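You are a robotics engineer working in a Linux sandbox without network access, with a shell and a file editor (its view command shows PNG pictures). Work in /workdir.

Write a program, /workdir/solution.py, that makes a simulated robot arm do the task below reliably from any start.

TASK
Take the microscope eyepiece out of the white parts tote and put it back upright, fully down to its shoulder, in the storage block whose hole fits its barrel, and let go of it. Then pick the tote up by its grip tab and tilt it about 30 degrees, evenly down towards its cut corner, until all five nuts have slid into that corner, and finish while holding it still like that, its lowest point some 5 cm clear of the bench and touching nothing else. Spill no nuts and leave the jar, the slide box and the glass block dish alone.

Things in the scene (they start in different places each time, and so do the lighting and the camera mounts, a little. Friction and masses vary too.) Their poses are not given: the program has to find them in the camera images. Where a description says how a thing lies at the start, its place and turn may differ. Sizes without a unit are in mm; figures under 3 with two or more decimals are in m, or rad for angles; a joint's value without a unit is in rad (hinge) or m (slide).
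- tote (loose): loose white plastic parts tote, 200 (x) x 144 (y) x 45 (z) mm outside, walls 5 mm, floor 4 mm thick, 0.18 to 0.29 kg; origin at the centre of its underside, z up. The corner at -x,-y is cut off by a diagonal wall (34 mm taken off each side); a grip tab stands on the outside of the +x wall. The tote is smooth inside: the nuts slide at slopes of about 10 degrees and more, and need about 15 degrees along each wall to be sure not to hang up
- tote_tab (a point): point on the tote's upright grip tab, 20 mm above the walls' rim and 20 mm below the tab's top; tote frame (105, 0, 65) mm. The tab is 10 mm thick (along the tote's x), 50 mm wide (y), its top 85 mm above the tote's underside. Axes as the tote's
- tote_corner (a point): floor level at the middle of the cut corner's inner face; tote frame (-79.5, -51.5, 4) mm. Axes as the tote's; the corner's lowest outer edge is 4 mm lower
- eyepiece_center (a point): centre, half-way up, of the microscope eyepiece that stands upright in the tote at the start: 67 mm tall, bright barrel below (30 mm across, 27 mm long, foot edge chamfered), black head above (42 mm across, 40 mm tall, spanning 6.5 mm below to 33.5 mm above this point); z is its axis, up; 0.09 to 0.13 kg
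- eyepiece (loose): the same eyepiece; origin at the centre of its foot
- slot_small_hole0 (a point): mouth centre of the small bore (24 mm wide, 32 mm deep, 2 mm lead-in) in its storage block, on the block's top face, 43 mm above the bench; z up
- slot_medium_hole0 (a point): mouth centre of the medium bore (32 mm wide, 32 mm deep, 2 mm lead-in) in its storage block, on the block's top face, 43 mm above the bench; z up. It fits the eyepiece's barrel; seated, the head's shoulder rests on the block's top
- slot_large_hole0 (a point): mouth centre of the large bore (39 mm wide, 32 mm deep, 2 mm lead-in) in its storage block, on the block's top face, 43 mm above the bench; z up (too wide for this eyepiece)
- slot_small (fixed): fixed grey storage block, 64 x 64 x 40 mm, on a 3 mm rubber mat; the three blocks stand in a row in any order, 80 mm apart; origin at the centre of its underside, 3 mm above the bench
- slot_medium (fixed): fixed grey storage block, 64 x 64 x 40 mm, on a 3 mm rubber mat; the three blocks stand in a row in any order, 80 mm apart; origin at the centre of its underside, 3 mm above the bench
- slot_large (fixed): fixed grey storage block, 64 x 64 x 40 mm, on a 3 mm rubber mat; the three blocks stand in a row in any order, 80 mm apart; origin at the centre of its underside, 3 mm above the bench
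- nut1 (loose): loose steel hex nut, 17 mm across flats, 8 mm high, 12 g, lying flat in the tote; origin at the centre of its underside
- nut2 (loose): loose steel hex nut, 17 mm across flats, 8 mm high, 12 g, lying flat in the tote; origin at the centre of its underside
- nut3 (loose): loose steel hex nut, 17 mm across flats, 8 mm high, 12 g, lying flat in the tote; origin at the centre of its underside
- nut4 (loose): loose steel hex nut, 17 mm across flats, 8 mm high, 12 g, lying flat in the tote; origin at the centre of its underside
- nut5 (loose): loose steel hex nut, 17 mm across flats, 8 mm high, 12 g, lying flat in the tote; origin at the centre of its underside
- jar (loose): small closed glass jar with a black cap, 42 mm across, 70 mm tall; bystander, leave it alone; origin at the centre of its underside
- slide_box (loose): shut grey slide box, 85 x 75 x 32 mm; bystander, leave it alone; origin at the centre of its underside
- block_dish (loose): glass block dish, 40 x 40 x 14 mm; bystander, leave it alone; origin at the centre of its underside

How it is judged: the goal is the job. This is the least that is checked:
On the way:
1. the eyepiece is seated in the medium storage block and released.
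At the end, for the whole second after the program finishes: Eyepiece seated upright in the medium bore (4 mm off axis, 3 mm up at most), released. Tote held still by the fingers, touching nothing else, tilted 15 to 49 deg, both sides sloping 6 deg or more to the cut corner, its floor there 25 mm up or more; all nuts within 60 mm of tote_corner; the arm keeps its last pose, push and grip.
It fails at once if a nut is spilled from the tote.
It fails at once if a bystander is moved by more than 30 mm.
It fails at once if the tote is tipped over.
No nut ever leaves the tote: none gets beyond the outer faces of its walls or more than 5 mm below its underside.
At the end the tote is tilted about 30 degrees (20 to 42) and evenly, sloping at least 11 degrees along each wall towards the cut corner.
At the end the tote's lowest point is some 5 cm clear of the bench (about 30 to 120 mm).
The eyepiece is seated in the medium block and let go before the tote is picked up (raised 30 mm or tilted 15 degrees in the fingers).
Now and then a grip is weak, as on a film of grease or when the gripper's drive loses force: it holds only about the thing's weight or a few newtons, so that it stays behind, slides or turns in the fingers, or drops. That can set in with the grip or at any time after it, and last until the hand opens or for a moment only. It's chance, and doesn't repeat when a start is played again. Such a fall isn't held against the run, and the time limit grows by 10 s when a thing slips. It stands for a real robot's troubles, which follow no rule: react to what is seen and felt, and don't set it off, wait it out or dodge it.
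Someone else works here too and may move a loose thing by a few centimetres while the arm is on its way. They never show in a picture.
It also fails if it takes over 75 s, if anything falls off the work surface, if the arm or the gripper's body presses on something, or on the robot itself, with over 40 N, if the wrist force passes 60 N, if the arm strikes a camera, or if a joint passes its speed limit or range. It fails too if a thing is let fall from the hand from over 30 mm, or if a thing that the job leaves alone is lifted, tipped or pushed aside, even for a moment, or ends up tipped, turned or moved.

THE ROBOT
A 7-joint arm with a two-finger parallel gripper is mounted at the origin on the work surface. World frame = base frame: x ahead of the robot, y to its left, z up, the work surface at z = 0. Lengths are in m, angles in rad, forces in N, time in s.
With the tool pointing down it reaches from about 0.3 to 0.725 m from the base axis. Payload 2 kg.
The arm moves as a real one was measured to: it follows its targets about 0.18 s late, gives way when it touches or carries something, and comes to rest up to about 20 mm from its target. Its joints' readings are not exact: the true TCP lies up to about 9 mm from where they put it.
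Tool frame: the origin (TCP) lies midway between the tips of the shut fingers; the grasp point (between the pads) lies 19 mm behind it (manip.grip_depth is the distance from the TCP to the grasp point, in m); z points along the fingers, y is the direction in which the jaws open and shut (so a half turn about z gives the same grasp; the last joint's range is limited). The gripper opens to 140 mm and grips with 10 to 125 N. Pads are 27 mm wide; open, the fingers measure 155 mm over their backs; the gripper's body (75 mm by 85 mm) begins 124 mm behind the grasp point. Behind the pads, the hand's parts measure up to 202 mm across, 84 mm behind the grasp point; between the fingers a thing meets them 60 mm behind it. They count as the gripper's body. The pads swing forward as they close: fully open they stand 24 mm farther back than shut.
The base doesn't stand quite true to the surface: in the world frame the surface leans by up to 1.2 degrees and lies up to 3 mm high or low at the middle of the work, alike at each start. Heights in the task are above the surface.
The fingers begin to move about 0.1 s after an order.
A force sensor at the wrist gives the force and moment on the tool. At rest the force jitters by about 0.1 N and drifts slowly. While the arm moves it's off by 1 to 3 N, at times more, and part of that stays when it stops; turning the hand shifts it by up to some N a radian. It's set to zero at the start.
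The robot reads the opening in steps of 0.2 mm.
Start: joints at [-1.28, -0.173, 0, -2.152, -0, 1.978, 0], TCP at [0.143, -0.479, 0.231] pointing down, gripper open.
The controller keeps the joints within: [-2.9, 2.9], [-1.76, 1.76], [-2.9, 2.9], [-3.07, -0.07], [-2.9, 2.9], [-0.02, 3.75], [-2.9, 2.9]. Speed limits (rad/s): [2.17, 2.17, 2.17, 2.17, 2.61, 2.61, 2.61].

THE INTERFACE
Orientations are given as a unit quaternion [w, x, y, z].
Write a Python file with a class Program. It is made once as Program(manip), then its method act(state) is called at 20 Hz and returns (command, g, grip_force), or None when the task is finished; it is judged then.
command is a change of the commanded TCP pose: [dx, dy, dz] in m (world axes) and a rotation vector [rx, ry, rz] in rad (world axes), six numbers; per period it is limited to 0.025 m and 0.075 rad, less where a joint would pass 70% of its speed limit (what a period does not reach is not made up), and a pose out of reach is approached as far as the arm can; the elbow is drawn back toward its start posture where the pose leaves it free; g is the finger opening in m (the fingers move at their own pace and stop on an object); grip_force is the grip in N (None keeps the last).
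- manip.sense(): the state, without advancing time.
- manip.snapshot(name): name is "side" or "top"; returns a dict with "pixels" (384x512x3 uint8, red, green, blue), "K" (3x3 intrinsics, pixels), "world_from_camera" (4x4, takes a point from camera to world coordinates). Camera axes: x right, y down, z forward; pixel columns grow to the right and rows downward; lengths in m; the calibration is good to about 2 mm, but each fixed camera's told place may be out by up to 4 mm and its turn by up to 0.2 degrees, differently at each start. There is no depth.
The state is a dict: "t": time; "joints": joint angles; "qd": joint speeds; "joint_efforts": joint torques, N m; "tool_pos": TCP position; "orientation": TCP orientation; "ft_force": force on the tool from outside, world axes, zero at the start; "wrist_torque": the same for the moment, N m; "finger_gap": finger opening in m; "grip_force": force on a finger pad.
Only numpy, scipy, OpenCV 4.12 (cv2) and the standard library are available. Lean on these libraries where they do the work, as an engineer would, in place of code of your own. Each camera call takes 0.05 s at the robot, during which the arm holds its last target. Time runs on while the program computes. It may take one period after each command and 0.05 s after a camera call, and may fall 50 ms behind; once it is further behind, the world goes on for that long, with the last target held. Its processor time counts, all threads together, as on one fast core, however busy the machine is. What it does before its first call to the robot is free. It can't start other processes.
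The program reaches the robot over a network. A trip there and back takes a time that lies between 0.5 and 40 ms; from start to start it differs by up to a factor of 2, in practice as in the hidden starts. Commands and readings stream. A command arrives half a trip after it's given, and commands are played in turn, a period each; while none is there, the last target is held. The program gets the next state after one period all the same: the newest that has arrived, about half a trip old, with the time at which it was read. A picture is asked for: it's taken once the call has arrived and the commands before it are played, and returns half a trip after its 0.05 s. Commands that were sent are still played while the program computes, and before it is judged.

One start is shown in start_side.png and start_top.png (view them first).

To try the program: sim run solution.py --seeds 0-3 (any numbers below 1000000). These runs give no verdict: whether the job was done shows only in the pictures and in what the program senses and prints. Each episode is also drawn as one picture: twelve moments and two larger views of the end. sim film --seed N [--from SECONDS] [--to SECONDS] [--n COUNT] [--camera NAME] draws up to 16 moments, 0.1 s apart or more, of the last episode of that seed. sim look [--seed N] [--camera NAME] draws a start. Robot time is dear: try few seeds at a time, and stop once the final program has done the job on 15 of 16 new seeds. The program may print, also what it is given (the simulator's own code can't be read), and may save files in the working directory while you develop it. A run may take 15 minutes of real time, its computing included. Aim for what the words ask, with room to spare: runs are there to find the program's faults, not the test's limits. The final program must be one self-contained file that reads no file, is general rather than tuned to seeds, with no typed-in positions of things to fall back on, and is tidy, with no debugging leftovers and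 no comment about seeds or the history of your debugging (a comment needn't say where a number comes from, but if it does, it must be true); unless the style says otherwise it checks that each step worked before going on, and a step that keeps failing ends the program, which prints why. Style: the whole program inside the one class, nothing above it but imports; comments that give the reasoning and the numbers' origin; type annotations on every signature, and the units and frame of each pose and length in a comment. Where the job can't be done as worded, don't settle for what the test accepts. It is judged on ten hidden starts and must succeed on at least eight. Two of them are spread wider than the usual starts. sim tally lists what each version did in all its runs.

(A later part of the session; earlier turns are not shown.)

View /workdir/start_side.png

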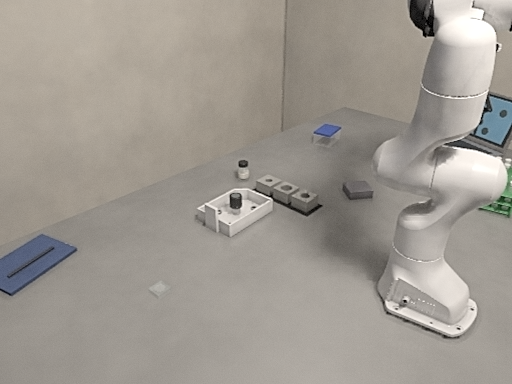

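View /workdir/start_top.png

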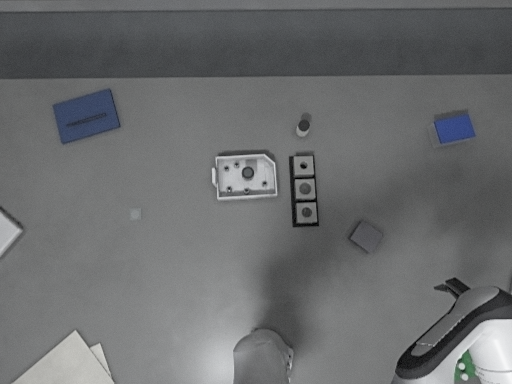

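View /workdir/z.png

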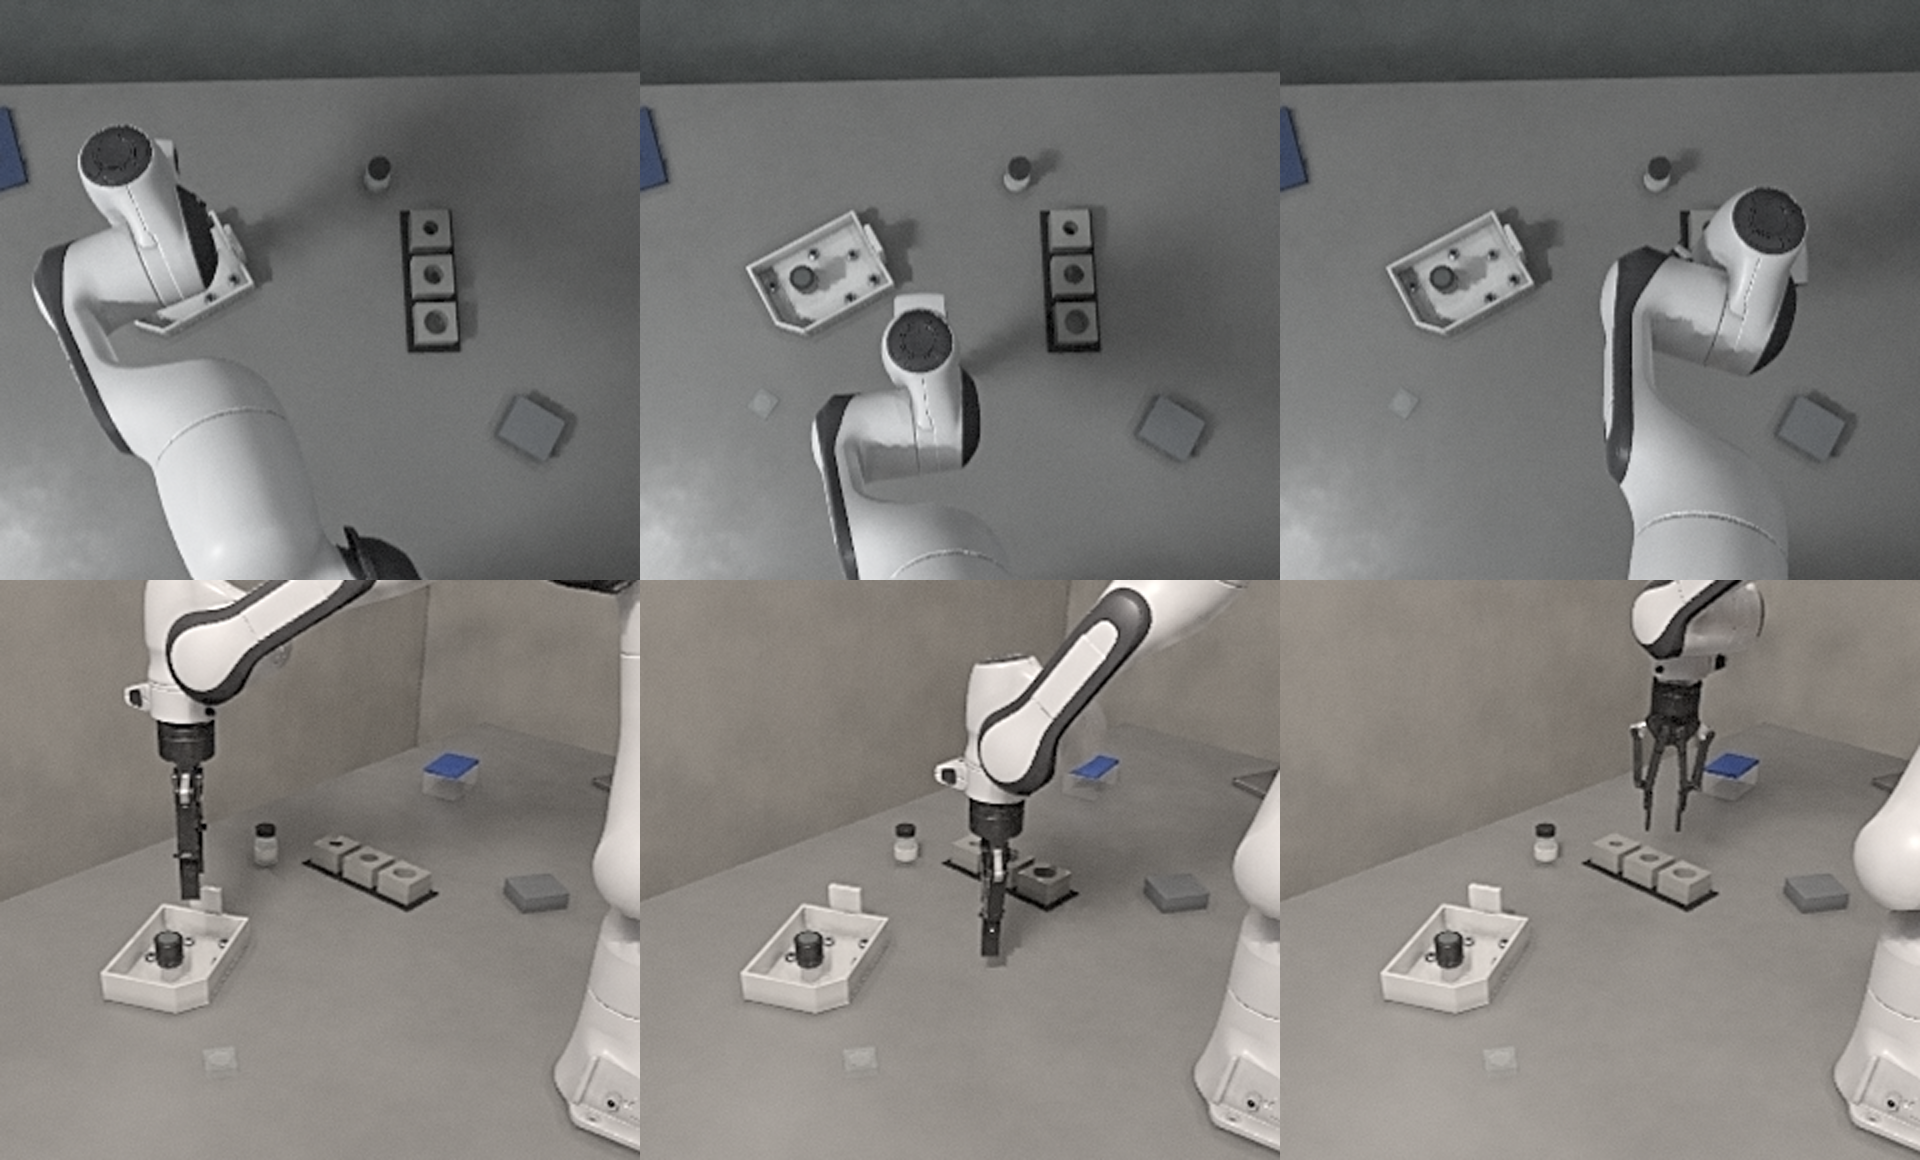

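```bash
cd /workdir; cat > v1.py <<'E'
import numpy as np, cv2, pickle, glob, time
from scipy.optimize import differential_evolution
from scipy.spatial.transform import Rotation as Rot
np.set_printoptions(precision=1,suppress=True,linewidth=200)
def view(s):
    T=np.linalg.inv(s['world_from_camera'])
    g=np.log(cv2.cvtColor(s['pixels'],cv2.COLOR_RGB2GRAY).astype(np.float32)+10)
    return dict(img=cv2.GaussianBlur(g,(0,0),0.6),P=s['K']@T[:3],eye=s['world_from_camera'][:3,3],raw=s['pixels'])
def proj(v,p):
    h=p@v['P'][:,:3].T+v['P'][:,3]; return h[...,:2]/h[...,2:]
def samp(v,uv):
    return cv2.remap(v['img'],uv.astype(np.float32),None,cv2.INTER_LINEAR,borderMode=cv2.BORDER_REPLICATE)
def contrast(v,p,n,t):
    "p points, n toward the darker side, t tangent"
    uv=proj(v,p); d=proj(v,p+1e-3*t)-uv; d=d[...,::-1]*[1,-1]
    d*=(np.sign(((proj(v,p+1e-3*n)-uv)*d).sum(-1))/(np.linalg.norm(d,axis=-1)+1e-9))[...,None]
    c=samp(v,uv-0.7*d)-samp(v,uv+0.7*d)
    return c/np.sqrt(np.abs(c)+0.05)
def poly(c,z,step=0.012,sign=1):
    c=np.array(c,float); out=[]
    for a,b in zip(c,np.roll(c,-1,0)):
        L=np.linalg.norm(b-a); t=(b-a)/L; k=max(1,round(L/step))
        for u in (np.arange(k)+.5)/k: out.append([[*(a+u*(b-a)),z],[sign*t[1],-sign*t[0],0],[*t,0]])
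    return np.array(out)
def rect(x,y,a,b): return [(x-a,y-b),(x+a,y-b),(x+a,y+b),(x-a,y+b)]
def circ(x,r,z,sign,k=20):
    a=np.arange(k)*2*np.pi/k; return poly(np.c_[x+r*np.cos(a),r*np.sin(a)]/[1,1],z,1,sign)
OUT=np.array([(-66,-72),(100,-72),(100,72),(-100,72),(-100,-38)])/1e3
INN=np.array([(-64,-67),(95,-67),(95,67),(-95,67),(-95,-36)])/1e3
TOTE=np.concatenate([poly(OUT,.045),poly(INN,.045,sign=-1),poly(rect(.105,0,.005,.025),.085,.008)])
def place(M,X):
    R=Rot.from_euler('z',X[:,3:4]).as_matrix()
    W=np.einsum('bij,nkj->kbni',R,M,optimize=True); return W[0]+X[:,None,:3],W[1],W[2]
def fit(f,x0,half):
    x0=np.array(x0,float); half=np.array(half,float); fr=half>0
    def g(u):
        X=np.tile(x0,(u.shape[1],1)); X[:,fr]+=u.T*half[fr]; return -f(X)
    r=differential_evolution(g,[(-1,1)]*fr.sum(),x0=np.zeros(fr.sum()),vectorized=True,updating='deferred',polish=False,popsize=12,maxiter=30,tol=0.002,rng=0)
    x=x0.copy(); x[fr]+=r.x*half[fr]; return x,-r.fun
def rectify(v,z,step=0.004):
    xs=np.arange(.15,.92,step); ys=np.arange(-.55,.55,step)
    G=np.stack(np.broadcast_arrays(xs[None],ys[:,None],z),-1)
    return samp(v,proj(v,G)),xs,ys
def search(v,M,z,yaws):
    I,xs,ys=rectify(v,z); I=np.tanh((I-cv2.GaussianBlur(I,(0,0),2.5))/.2); I=cv2.GaussianBlur(I,(0,0),.8)
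    best=(-9,)
    for a in yaws:
        p,n,_=place(M,np.array([[0,0,0,a]])); T=np.zeros((73,73),np.float32)
        for s in(1,-1):
            ij=np.rint((p[0]-s*.004*n[0])[:,:2]/.004+36).astype(int); np.add.at(T,(ij[:,1],ij[:,0]),s)
        _,m,_,(i,j)=cv2.minMaxLoc(cv2.matchTemplate(I,T,cv2.TM_CCORR))
        if m>best[0]: best=(m,xs[i+36],ys[j+36],a)
    return np.array([best[1],best[2],0,best[3]])
SQ=np.concatenate([poly(rect(x,0,.032,.032),.043,.008) for x in(-.08,0,.08)])
def head(v,c,a,r=.021,h=.02):
    d=v['eye']-c; u=np.cross(a,d); u/=np.linalg.norm(u,axis=-1,keepdims=True); w=np.cross(u,a)
    a=a*np.sign((a*d).sum(-1,keepdims=True))
    th=(np.arange(24)+.5)*np.pi/12; co,si=np.cos(th)[:,None],np.sin(th)[:,None]
    u,w,a,c=u[:,None],w[:,None],a[:,None],c[:,None]
    n=co*u+si*w; p=c+r*n-np.sign(si)*h*a; t=-si*u+co*w
    s=np.array([1,-1]*4)[:,None]; k=np.repeat([-.75,-.25,.25,.75],2)[:,None]
    return np.concatenate([p,c+s*r*u+k*h*a],1),np.concatenate([-n,-s*u],1),np.concatenate([t,a+0*k],1)
if __name__=='__main__':
  ims=[];rows=[]
  for f in sorted(glob.glob('d/cap*')):
    d=pickle.load(open(f,'rb')); V=[view(d[c][0]) for c in('top','side')]
    t0=time.time()
    x=search(V[0],TOTE[TOTE[:,0,2]<.05],.045,np.radians(np.arange(0,360,5)))
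    t1=time.time()
    sc=lambda M,vs:(lambda X:np.mean([contrast(v,*place(M,X)).mean(1) for v in vs],0))
    c=[fit(sc(TOTE,V[:1]),x+[0,0,0,k],[.008,.008,0,.07]) for k in(0,np.pi)]
    x,s=max(c,key=lambda r:r[1])
    x2,s2=fit(sc(TOTE,V[1:]),x,[.025,.025,0,.03])
    x3,s3=fit(sc(TOTE,V),x,[.004,.004,.015,.02])
    t2=time.time()
    b=search(V[0],SQ,.043,np.radians(np.arange(-90,90,5)))
    b,sb=fit(sc(SQ,V[:1]),b,[.008,.008,0,.07])
    import itertools
    def BM(rs): return np.concatenate([SQ]+[circ(x,r,.043,-1) for x,r in zip((-.08,0,.08),rs)])
    rr=np.arange(.010,.024,.0005)
    prof=[rr[np.argmax([sc(circ(x,r,.043,-1),V[:1])(b[None])[0] for r in rr])] for x in(-.08,0,.08)]
    rs=np.array([.013,.017,.0205])[np.argsort(np.argsort(prof))]
    B=BM(rs); H=B[len(SQ):]
    b1,_=fit(sc(B,V[:1]),b,[.004,.004,0,.03]); bh,_=fit(sc(H,V[:1]),b,[.004,.004,0,.03])
    b2,sb2=fit(sc(B,V[1:]),b1,[.025,.025,0,0]);b2h,_=fit(sc(H,V[1:]),b2,[.01,.01,0,0])
    b3,_=fit(sc(B,V),b1,[.004,.004,.015,0])
    es=lambda vs:(lambda X:np.mean([contrast(v,*head(v,X,np.tile([0,0,1.],(len(X),1)))).mean(1) for v in vs],0))
    G=np.stack(np.meshgrid(np.arange(-.08,.08,.004),np.arange(-.08,.08,.004),[.051]),-1).reshape(-1,3)+x[:3]
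    e=G[np.argmax(es(V[:1])(G))]; e,se=fit(es(V[:1]),e,[.005,.005,0]); e2,se2=fit(es(V[1:]),e,[.025,.025,0])
    print('tote',x[:2]*1e3,'%.0f'%np.degrees(x[3]),'s %.2f %.2f %.2f'%(min(r[1] for r in c),s,s2),(x2-x)[:2]*1e3,'z%.1f'%(x3[2]*1e3),'| blk',b1[:2]*1e3,np.array(prof)*1e3,'%.2f %.2f'%(sb,sb2),(bh-b)[:2]*1e3,(b2-b1)[:2]*1e3,(b2h-b2)[:2]*1e3,'z%.1f'%(b3[2]*1e3),'| eye',Rot.from_euler('z',-x[3]).apply(e-x[:3])[:2]*1e3,'%.2f %.2f'%(se,se2),(e2-e)[:2]*1e3,'t %.2f %.2f'%(t1-t0,t2-t1))
    rows+=[[*x3[:3]],[*b3[:3]]]
    row=[]
    for v,xx,bb,ee in((V[0],x,b1,e),(V[1],x2,b2,e2)):
        c0=proj(v,(xx[:3]+bb[:3])/2+[0,0,.04]).astype(int)-[95,55]; im=cv2.resize(v['raw'][c0[1]:c0[1]+110,c0[0]:c0[0]+190,::-1],None,fx=5,fy=5,interpolation=cv2.INTER_CUBIC)
        for p in (place(TOTE,xx[None])[0][0],place(B,bb[None])[0][0],head(v,ee[None],np.array([[0,0,1.]]))[0][0]):
            for q in (proj(v,p)-c0+.5)*5-.5: cv2.circle(im,tuple(np.rint(q).astype(int)),1,(0,0,255),-1)
        row.append(im)
    ims.append(np.hstack(row))
  cv2.imwrite('z.png',np.vstack([ims[i] for i in (3,4,10)]))
  r=np.array(rows); A=np.c_[r[:,0]-.55,r[:,1],np.ones(len(r))]; k=np.linalg.lstsq(A,r[:,2])[0]; print(k*1e3,np.std(A@k-r[:,2])*1e3)
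E
python3 v1.py
```

View /workdir/z.png

```text
tote [582.2 166.5] 222 s 0.30 0.38 0.25 [-7.3  0.8] z-3.7 | blk [ 493.6 -186. ] [15.5 19.5 12. ] 0.70 0.40 [-0.1 -0.1] [-1.  -4.6] [-0.5  1. ] z1.9 | eye [-2.6 -0.6] 0.59 0.71 [-6.   0.9] t 0.05 0.10
tote [577.6 222.8] 298 s 0.25 0.38 0.23 [-19.2  10.6] z-14.2 | blk [ 570.7 -196.2] [19.5 15.5 11.5] 0.59 0.37 [ 0.2 -0.2] [-11.7   7.1] [-0.3  0.5] z-7.4 | eye [-24.4   3. ] 0.60 0.57 [-17.4   9.1] t 0.05 0.10
tote [551.2  21.8] 157 s 0.33 0.42 0.27 [-0.9  8.1] z-6.6 | blk [ 559.6 -237. ] [15.5 19.5 11.5] 0.60 0.43 [0.8 0.9] [2.3 3.9] [-0.4  0.1] z-0.3 | eye [-18.4   4.2] 0.62 0.60 [-0.6  5.7] t 0.05 0.09
tote [607.   86.7] 345 s 0.30 0.40 0.26 [-2.3  4.7] z-3.3 | blk [530.9 -83.1] [19. 11. 16.] 0.78 0.51 [0.9 0.7] [0.8 0.4] [-0.9  0.5] z0.2 | eye [-18.8  -5.5] 0.64 0.62 [0.1 2.2] t 0.04 0.09
tote [635.7  44.9] 292 s 0.18 0.32 0.24 [-5.1 11.6] z-7.4 | blk [ 470.2 -225.4] [10.  19.5 15.5] 0.71 0.43 [-0.1 -0.7] [-0.1  7.4] [-0.1  0.6] z-3.9 | eye [-34.6  -7.3] 0.62 0.55 [-3.6 10.4] t 0.05 0.10
tote [491.8 205.7] 212 s 0.31 0.41 0.24 [-5.5  7.5] z-6.7 | blk [ 588.8 -140.6] [10.5 15.  19. ] 0.67 0.38 [0.2 0.1] [0.7 1.3] [0.1 0.8] z0.1 | eye [-14.8 -10. ] 0.56 0.61 [-5.4  7.2] t 0.04 0.10
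tote [458.3 166.3] 254 s 0.31 0.44 0.34 [-0.9 10.3] z-5.3 | blk [ 568.5 -284.1] [15.5 19.  11. ] 0.61 0.45 [ 0.2 -0.3] [6.4 0.8] [-0.2  0.1] z2.5 | eye [-33.8 -13.9] 0.62 0.57 [-0.7  9.6] t 0.04 0.10
tote [594.5 127.5] 105 s 0.18 0.33 0.24 [-0.3  3.8] z-1.5 | blk [ 612.1 -143.7] [11.5 20.  16.5] 0.65 0.46 [ 0.2 -0.4] [ 5.  -2.7] [-0.1 -0.1] z3.1 | eye [-17.5 -11.8] 0.58 0.73 [1.7 2.7] t 0.04 0.09
tote [482.5  95.1] 276 s 0.24 0.37 0.21 [-15.6  17.5] z-15.0 | blk [ 526.1 -138.8] [14.5 18.5 10.5] 0.65 0.36 [ 0.6 -0.9] [-11.9  16.2] [-0.4  0.5] z-12.7 | eye [-18.8  -1. ] 0.60 0.55 [-15.6  15.1] t 0.04 0.11
tote [582.8  73.7] 132 s 0.25 0.37 0.31 [-5.4  1.7] z-3.2 | blk [ 535.2 -252.7] [18.5 11.  15. ] 0.62 0.43 [ 0.2 -1.3] [-0.4 -5.4] [ 0.1 -0.3] z2.8 | eye [13.2 -0.6] 0.62 0.42 [ 7.4 -9.6] t 0.05 0.08
tote [579.4  33.6] 276 s 0.23 0.38 0.21 [-8.9 14.1] z-10.3 | blk [ 580. -176.] [10. 16. 20.] 0.63 0.35 [-0.2  0. ] [-5.   9.8] [-0.1  0.9] z-6.5 | eye [17.   6.3] 0.60 0.59 [-7.6 12.1] t 0.05 0.09
tote [526.4  58.4] 277 s 0.19 0.32 0.24 [4.8 4.5] z1.4 | blk [ 590.8 -124. ] [10.5 15.  19.5] 0.73 0.41 [ 0.3 -0.6] [7.6 0.1] [-0.3  0.4] z2.9 | eye [-9.4  5.2] 0.63 0.54 [5.3 2.8] t 0.05 0.09
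[ 14.9 -16.   -4.5] 4.672778433195681
```

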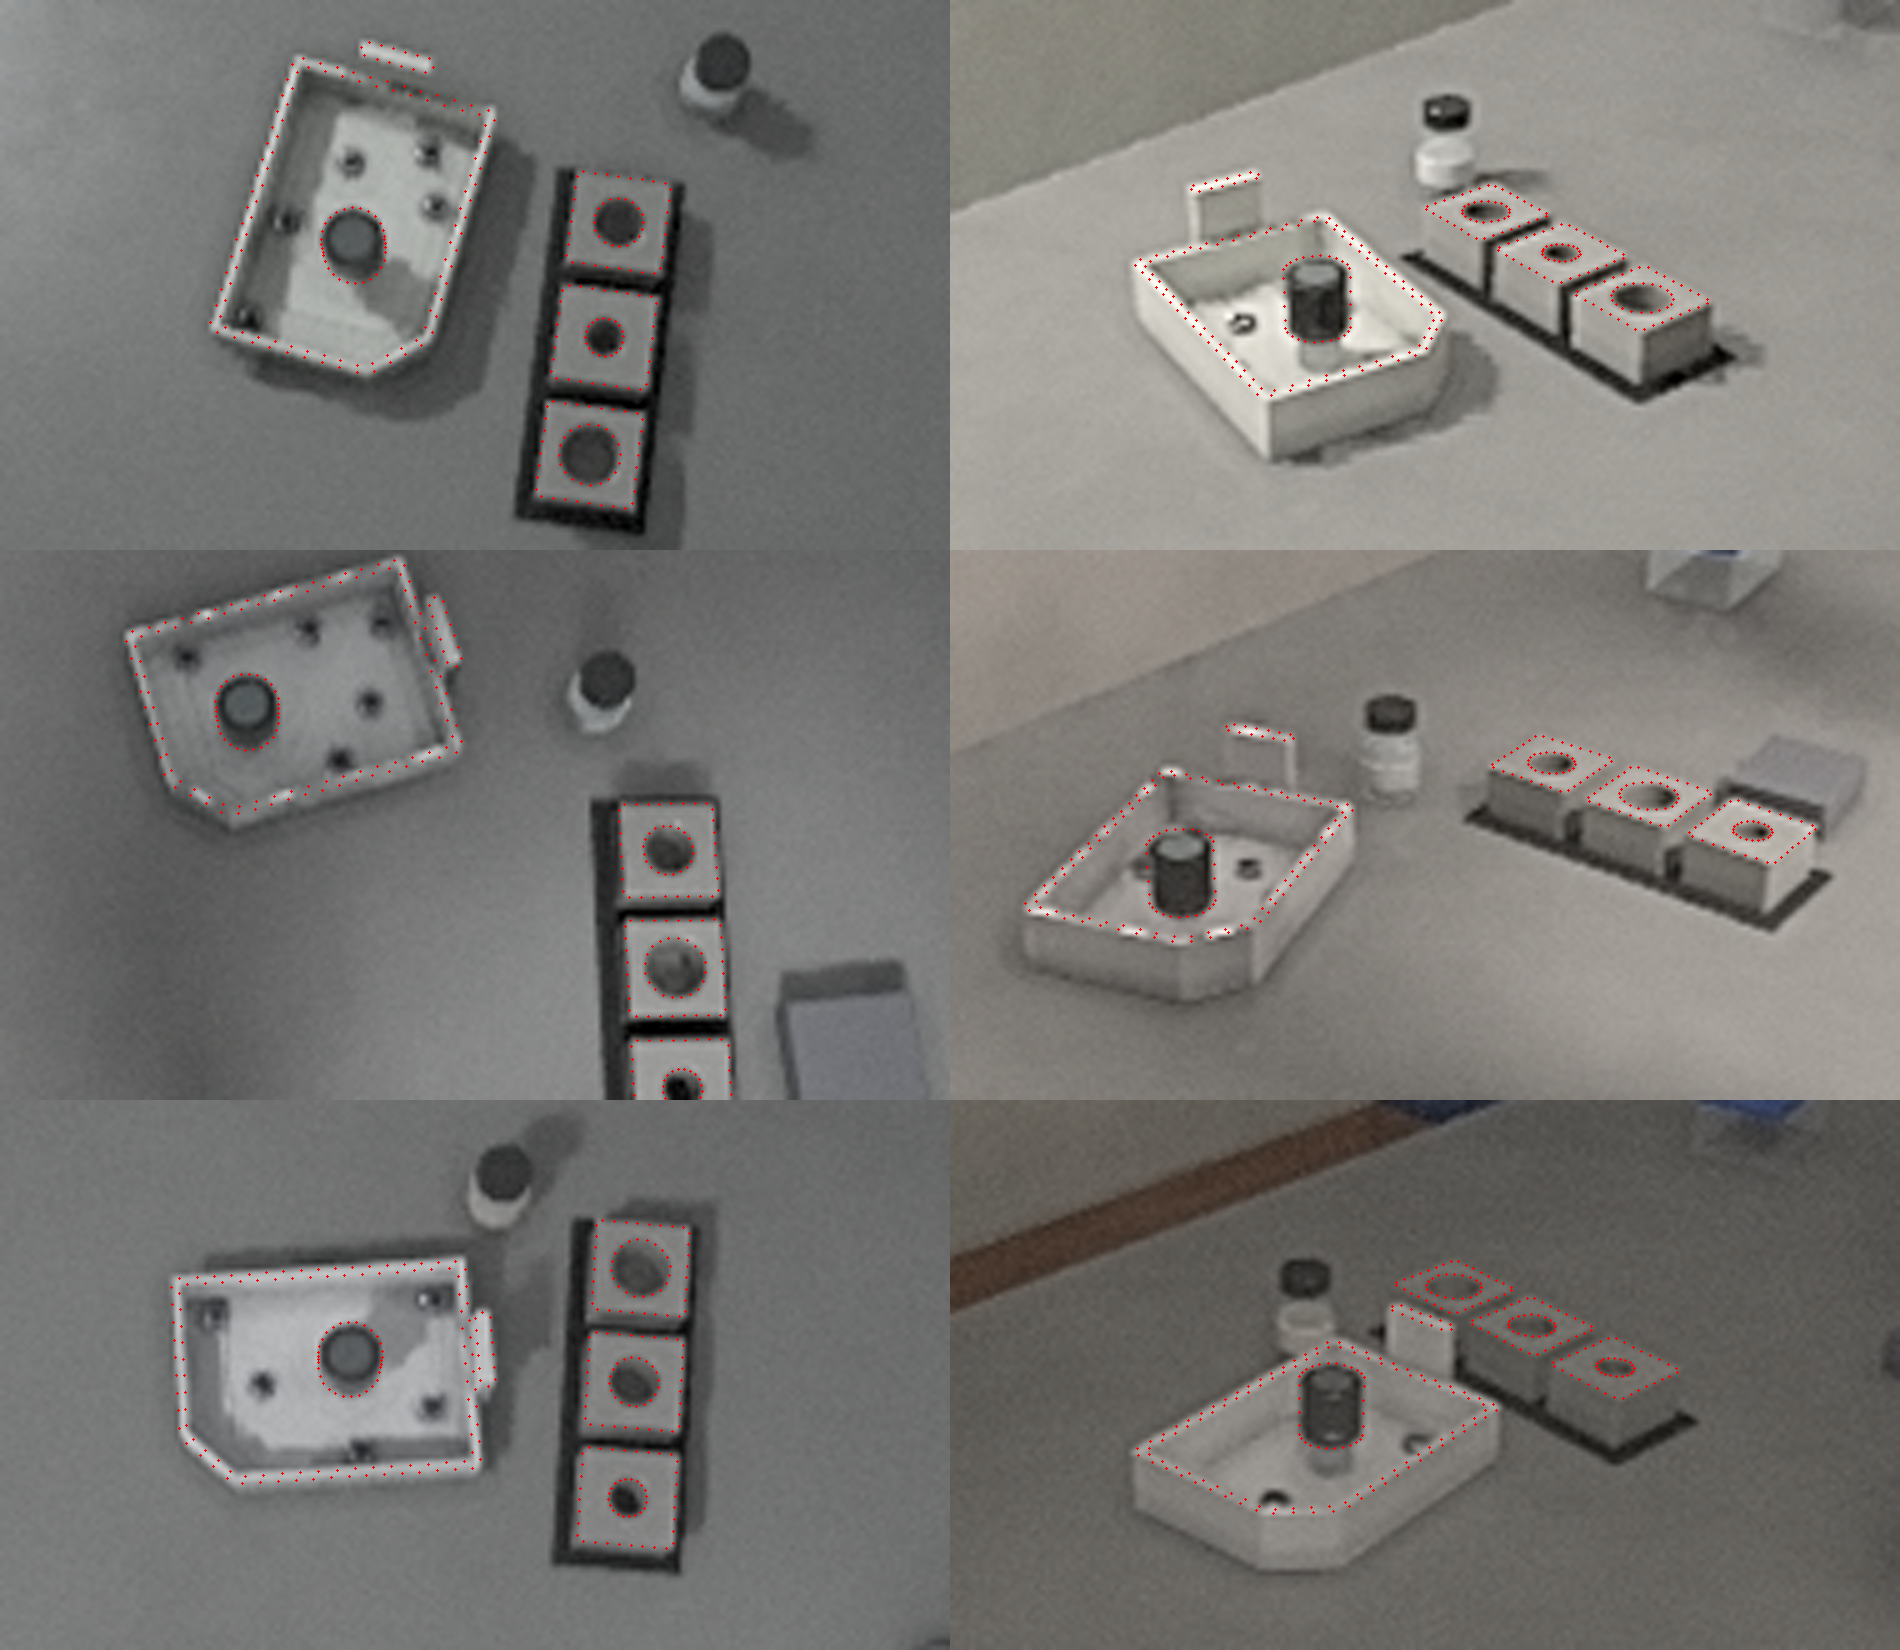

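```bash
cd /workdir; cat > k1.py <<'E'
from v1 import *
DH=[(0,.333,0),(0,0,-1),(0,.316,1),(.0825,0,1),(-.0825,.384,-1),(0,0,1),(.088,0,1)]
def fk(q):
    T=np.tile(np.eye(4),(len(q),1,1)); out=[]
    for (a,d,s),t in zip(DH,q.T):
        c=1-abs(s); A=np.array([[1,0,0,a],[0,c,-s,-s*d],[0,s,c,c*d],[0,0,0,1.]]); Z=np.tile(np.eye(4),(len(q),1,1))
        Z[:,0,0]=Z[:,1,1]=np.cos(t); Z[:,1,0]=np.sin(t); Z[:,0,1]=-np.sin(t); T=T@A@Z; out.append(T)
    return np.stack(out,1)
L,P=pickle.load(open(sorted(glob.glob('d/ex1*'))[0],'rb'))
np.set_printoptions(precision=4)
for l in L[::80]:
    T=fk(l['joints'][None])[0,-1]; print(l['joints'],T[:3,:3].T@(l['tool_pos']-T[:3,3]),(Rot.from_matrix(T[:3,:3]).inv()*Rot.from_quat(l['orientation'],scalar_first=True)).as_rotvec())
ims=[]
for f in sorted(glob.glob('d/ex1*')):
  L,P=pickle.load(open(f,'rb')); row=[]
  for s,st in P[1:]:
    v=view(s['side']); R=Rot.from_quat(st['orientation'],scalar_first=True); g=st['finger_gap']/2
    pts=st['tool_pos']+R.apply([[x,s*(g+t),-z] for x in(-.0135,.0135) for s in(1,-1) for t in(0,.0075) for z in (0,.03,.065)])
    c0=proj(v,st['tool_pos']).astype(int)-[25,50]; im=cv2.resize(v['raw'][c0[1]:c0[1]+65,c0[0]:c0[0]+50,::-1],None,fx=10,fy=10,interpolation=cv2.INTER_CUBIC)
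    for q in (proj(v,pts)-c0+.5)*10-.5: cv2.circle(im,tuple(np.rint(q).astype(int)),2,(0,0,255),-1)
    row.append(im)
  ims.append(np.hstack(row))
cv2.imwrite('z.png',np.vstack(ims))
E
python3 k1.py
```

View /workdir/z.png

View /workdir/pics/film_14_0.png

```text
[-1.28   -0.1741  0.     -2.1577 -0.      1.9782  0.    ] [-0.     -0.      0.3509] [ 0.  0. -0.]
[-0.0905  0.1832  0.4266 -2.0006 -0.0752  2.1643 -0.4085] [ 0.     -0.      0.3509] [0. 0. 0.]
[ 0.0778 -0.1487  0.0443 -2.7102  0.0075  2.5452 -0.6784] [ 0.     -0.      0.3509] [ 0.  0. -0.]
[ 0.0931 -0.0476  0.0251 -2.7199  0.0075  2.661  -0.6784] [ 0.     -0.      0.3509] [ 0.  0. -0.]
[ 0.1018 -0.1054  0.018  -2.6474  0.0075  2.5518 -0.6808] [ 0.     -0.      0.3509] [0. 0. 0.]
[ 0.1128 -0.1032  0.0041 -2.6345  0.0075  2.5477 -0.6808] [ 0.     -0.      0.3509] [0. 0. 0.]
```

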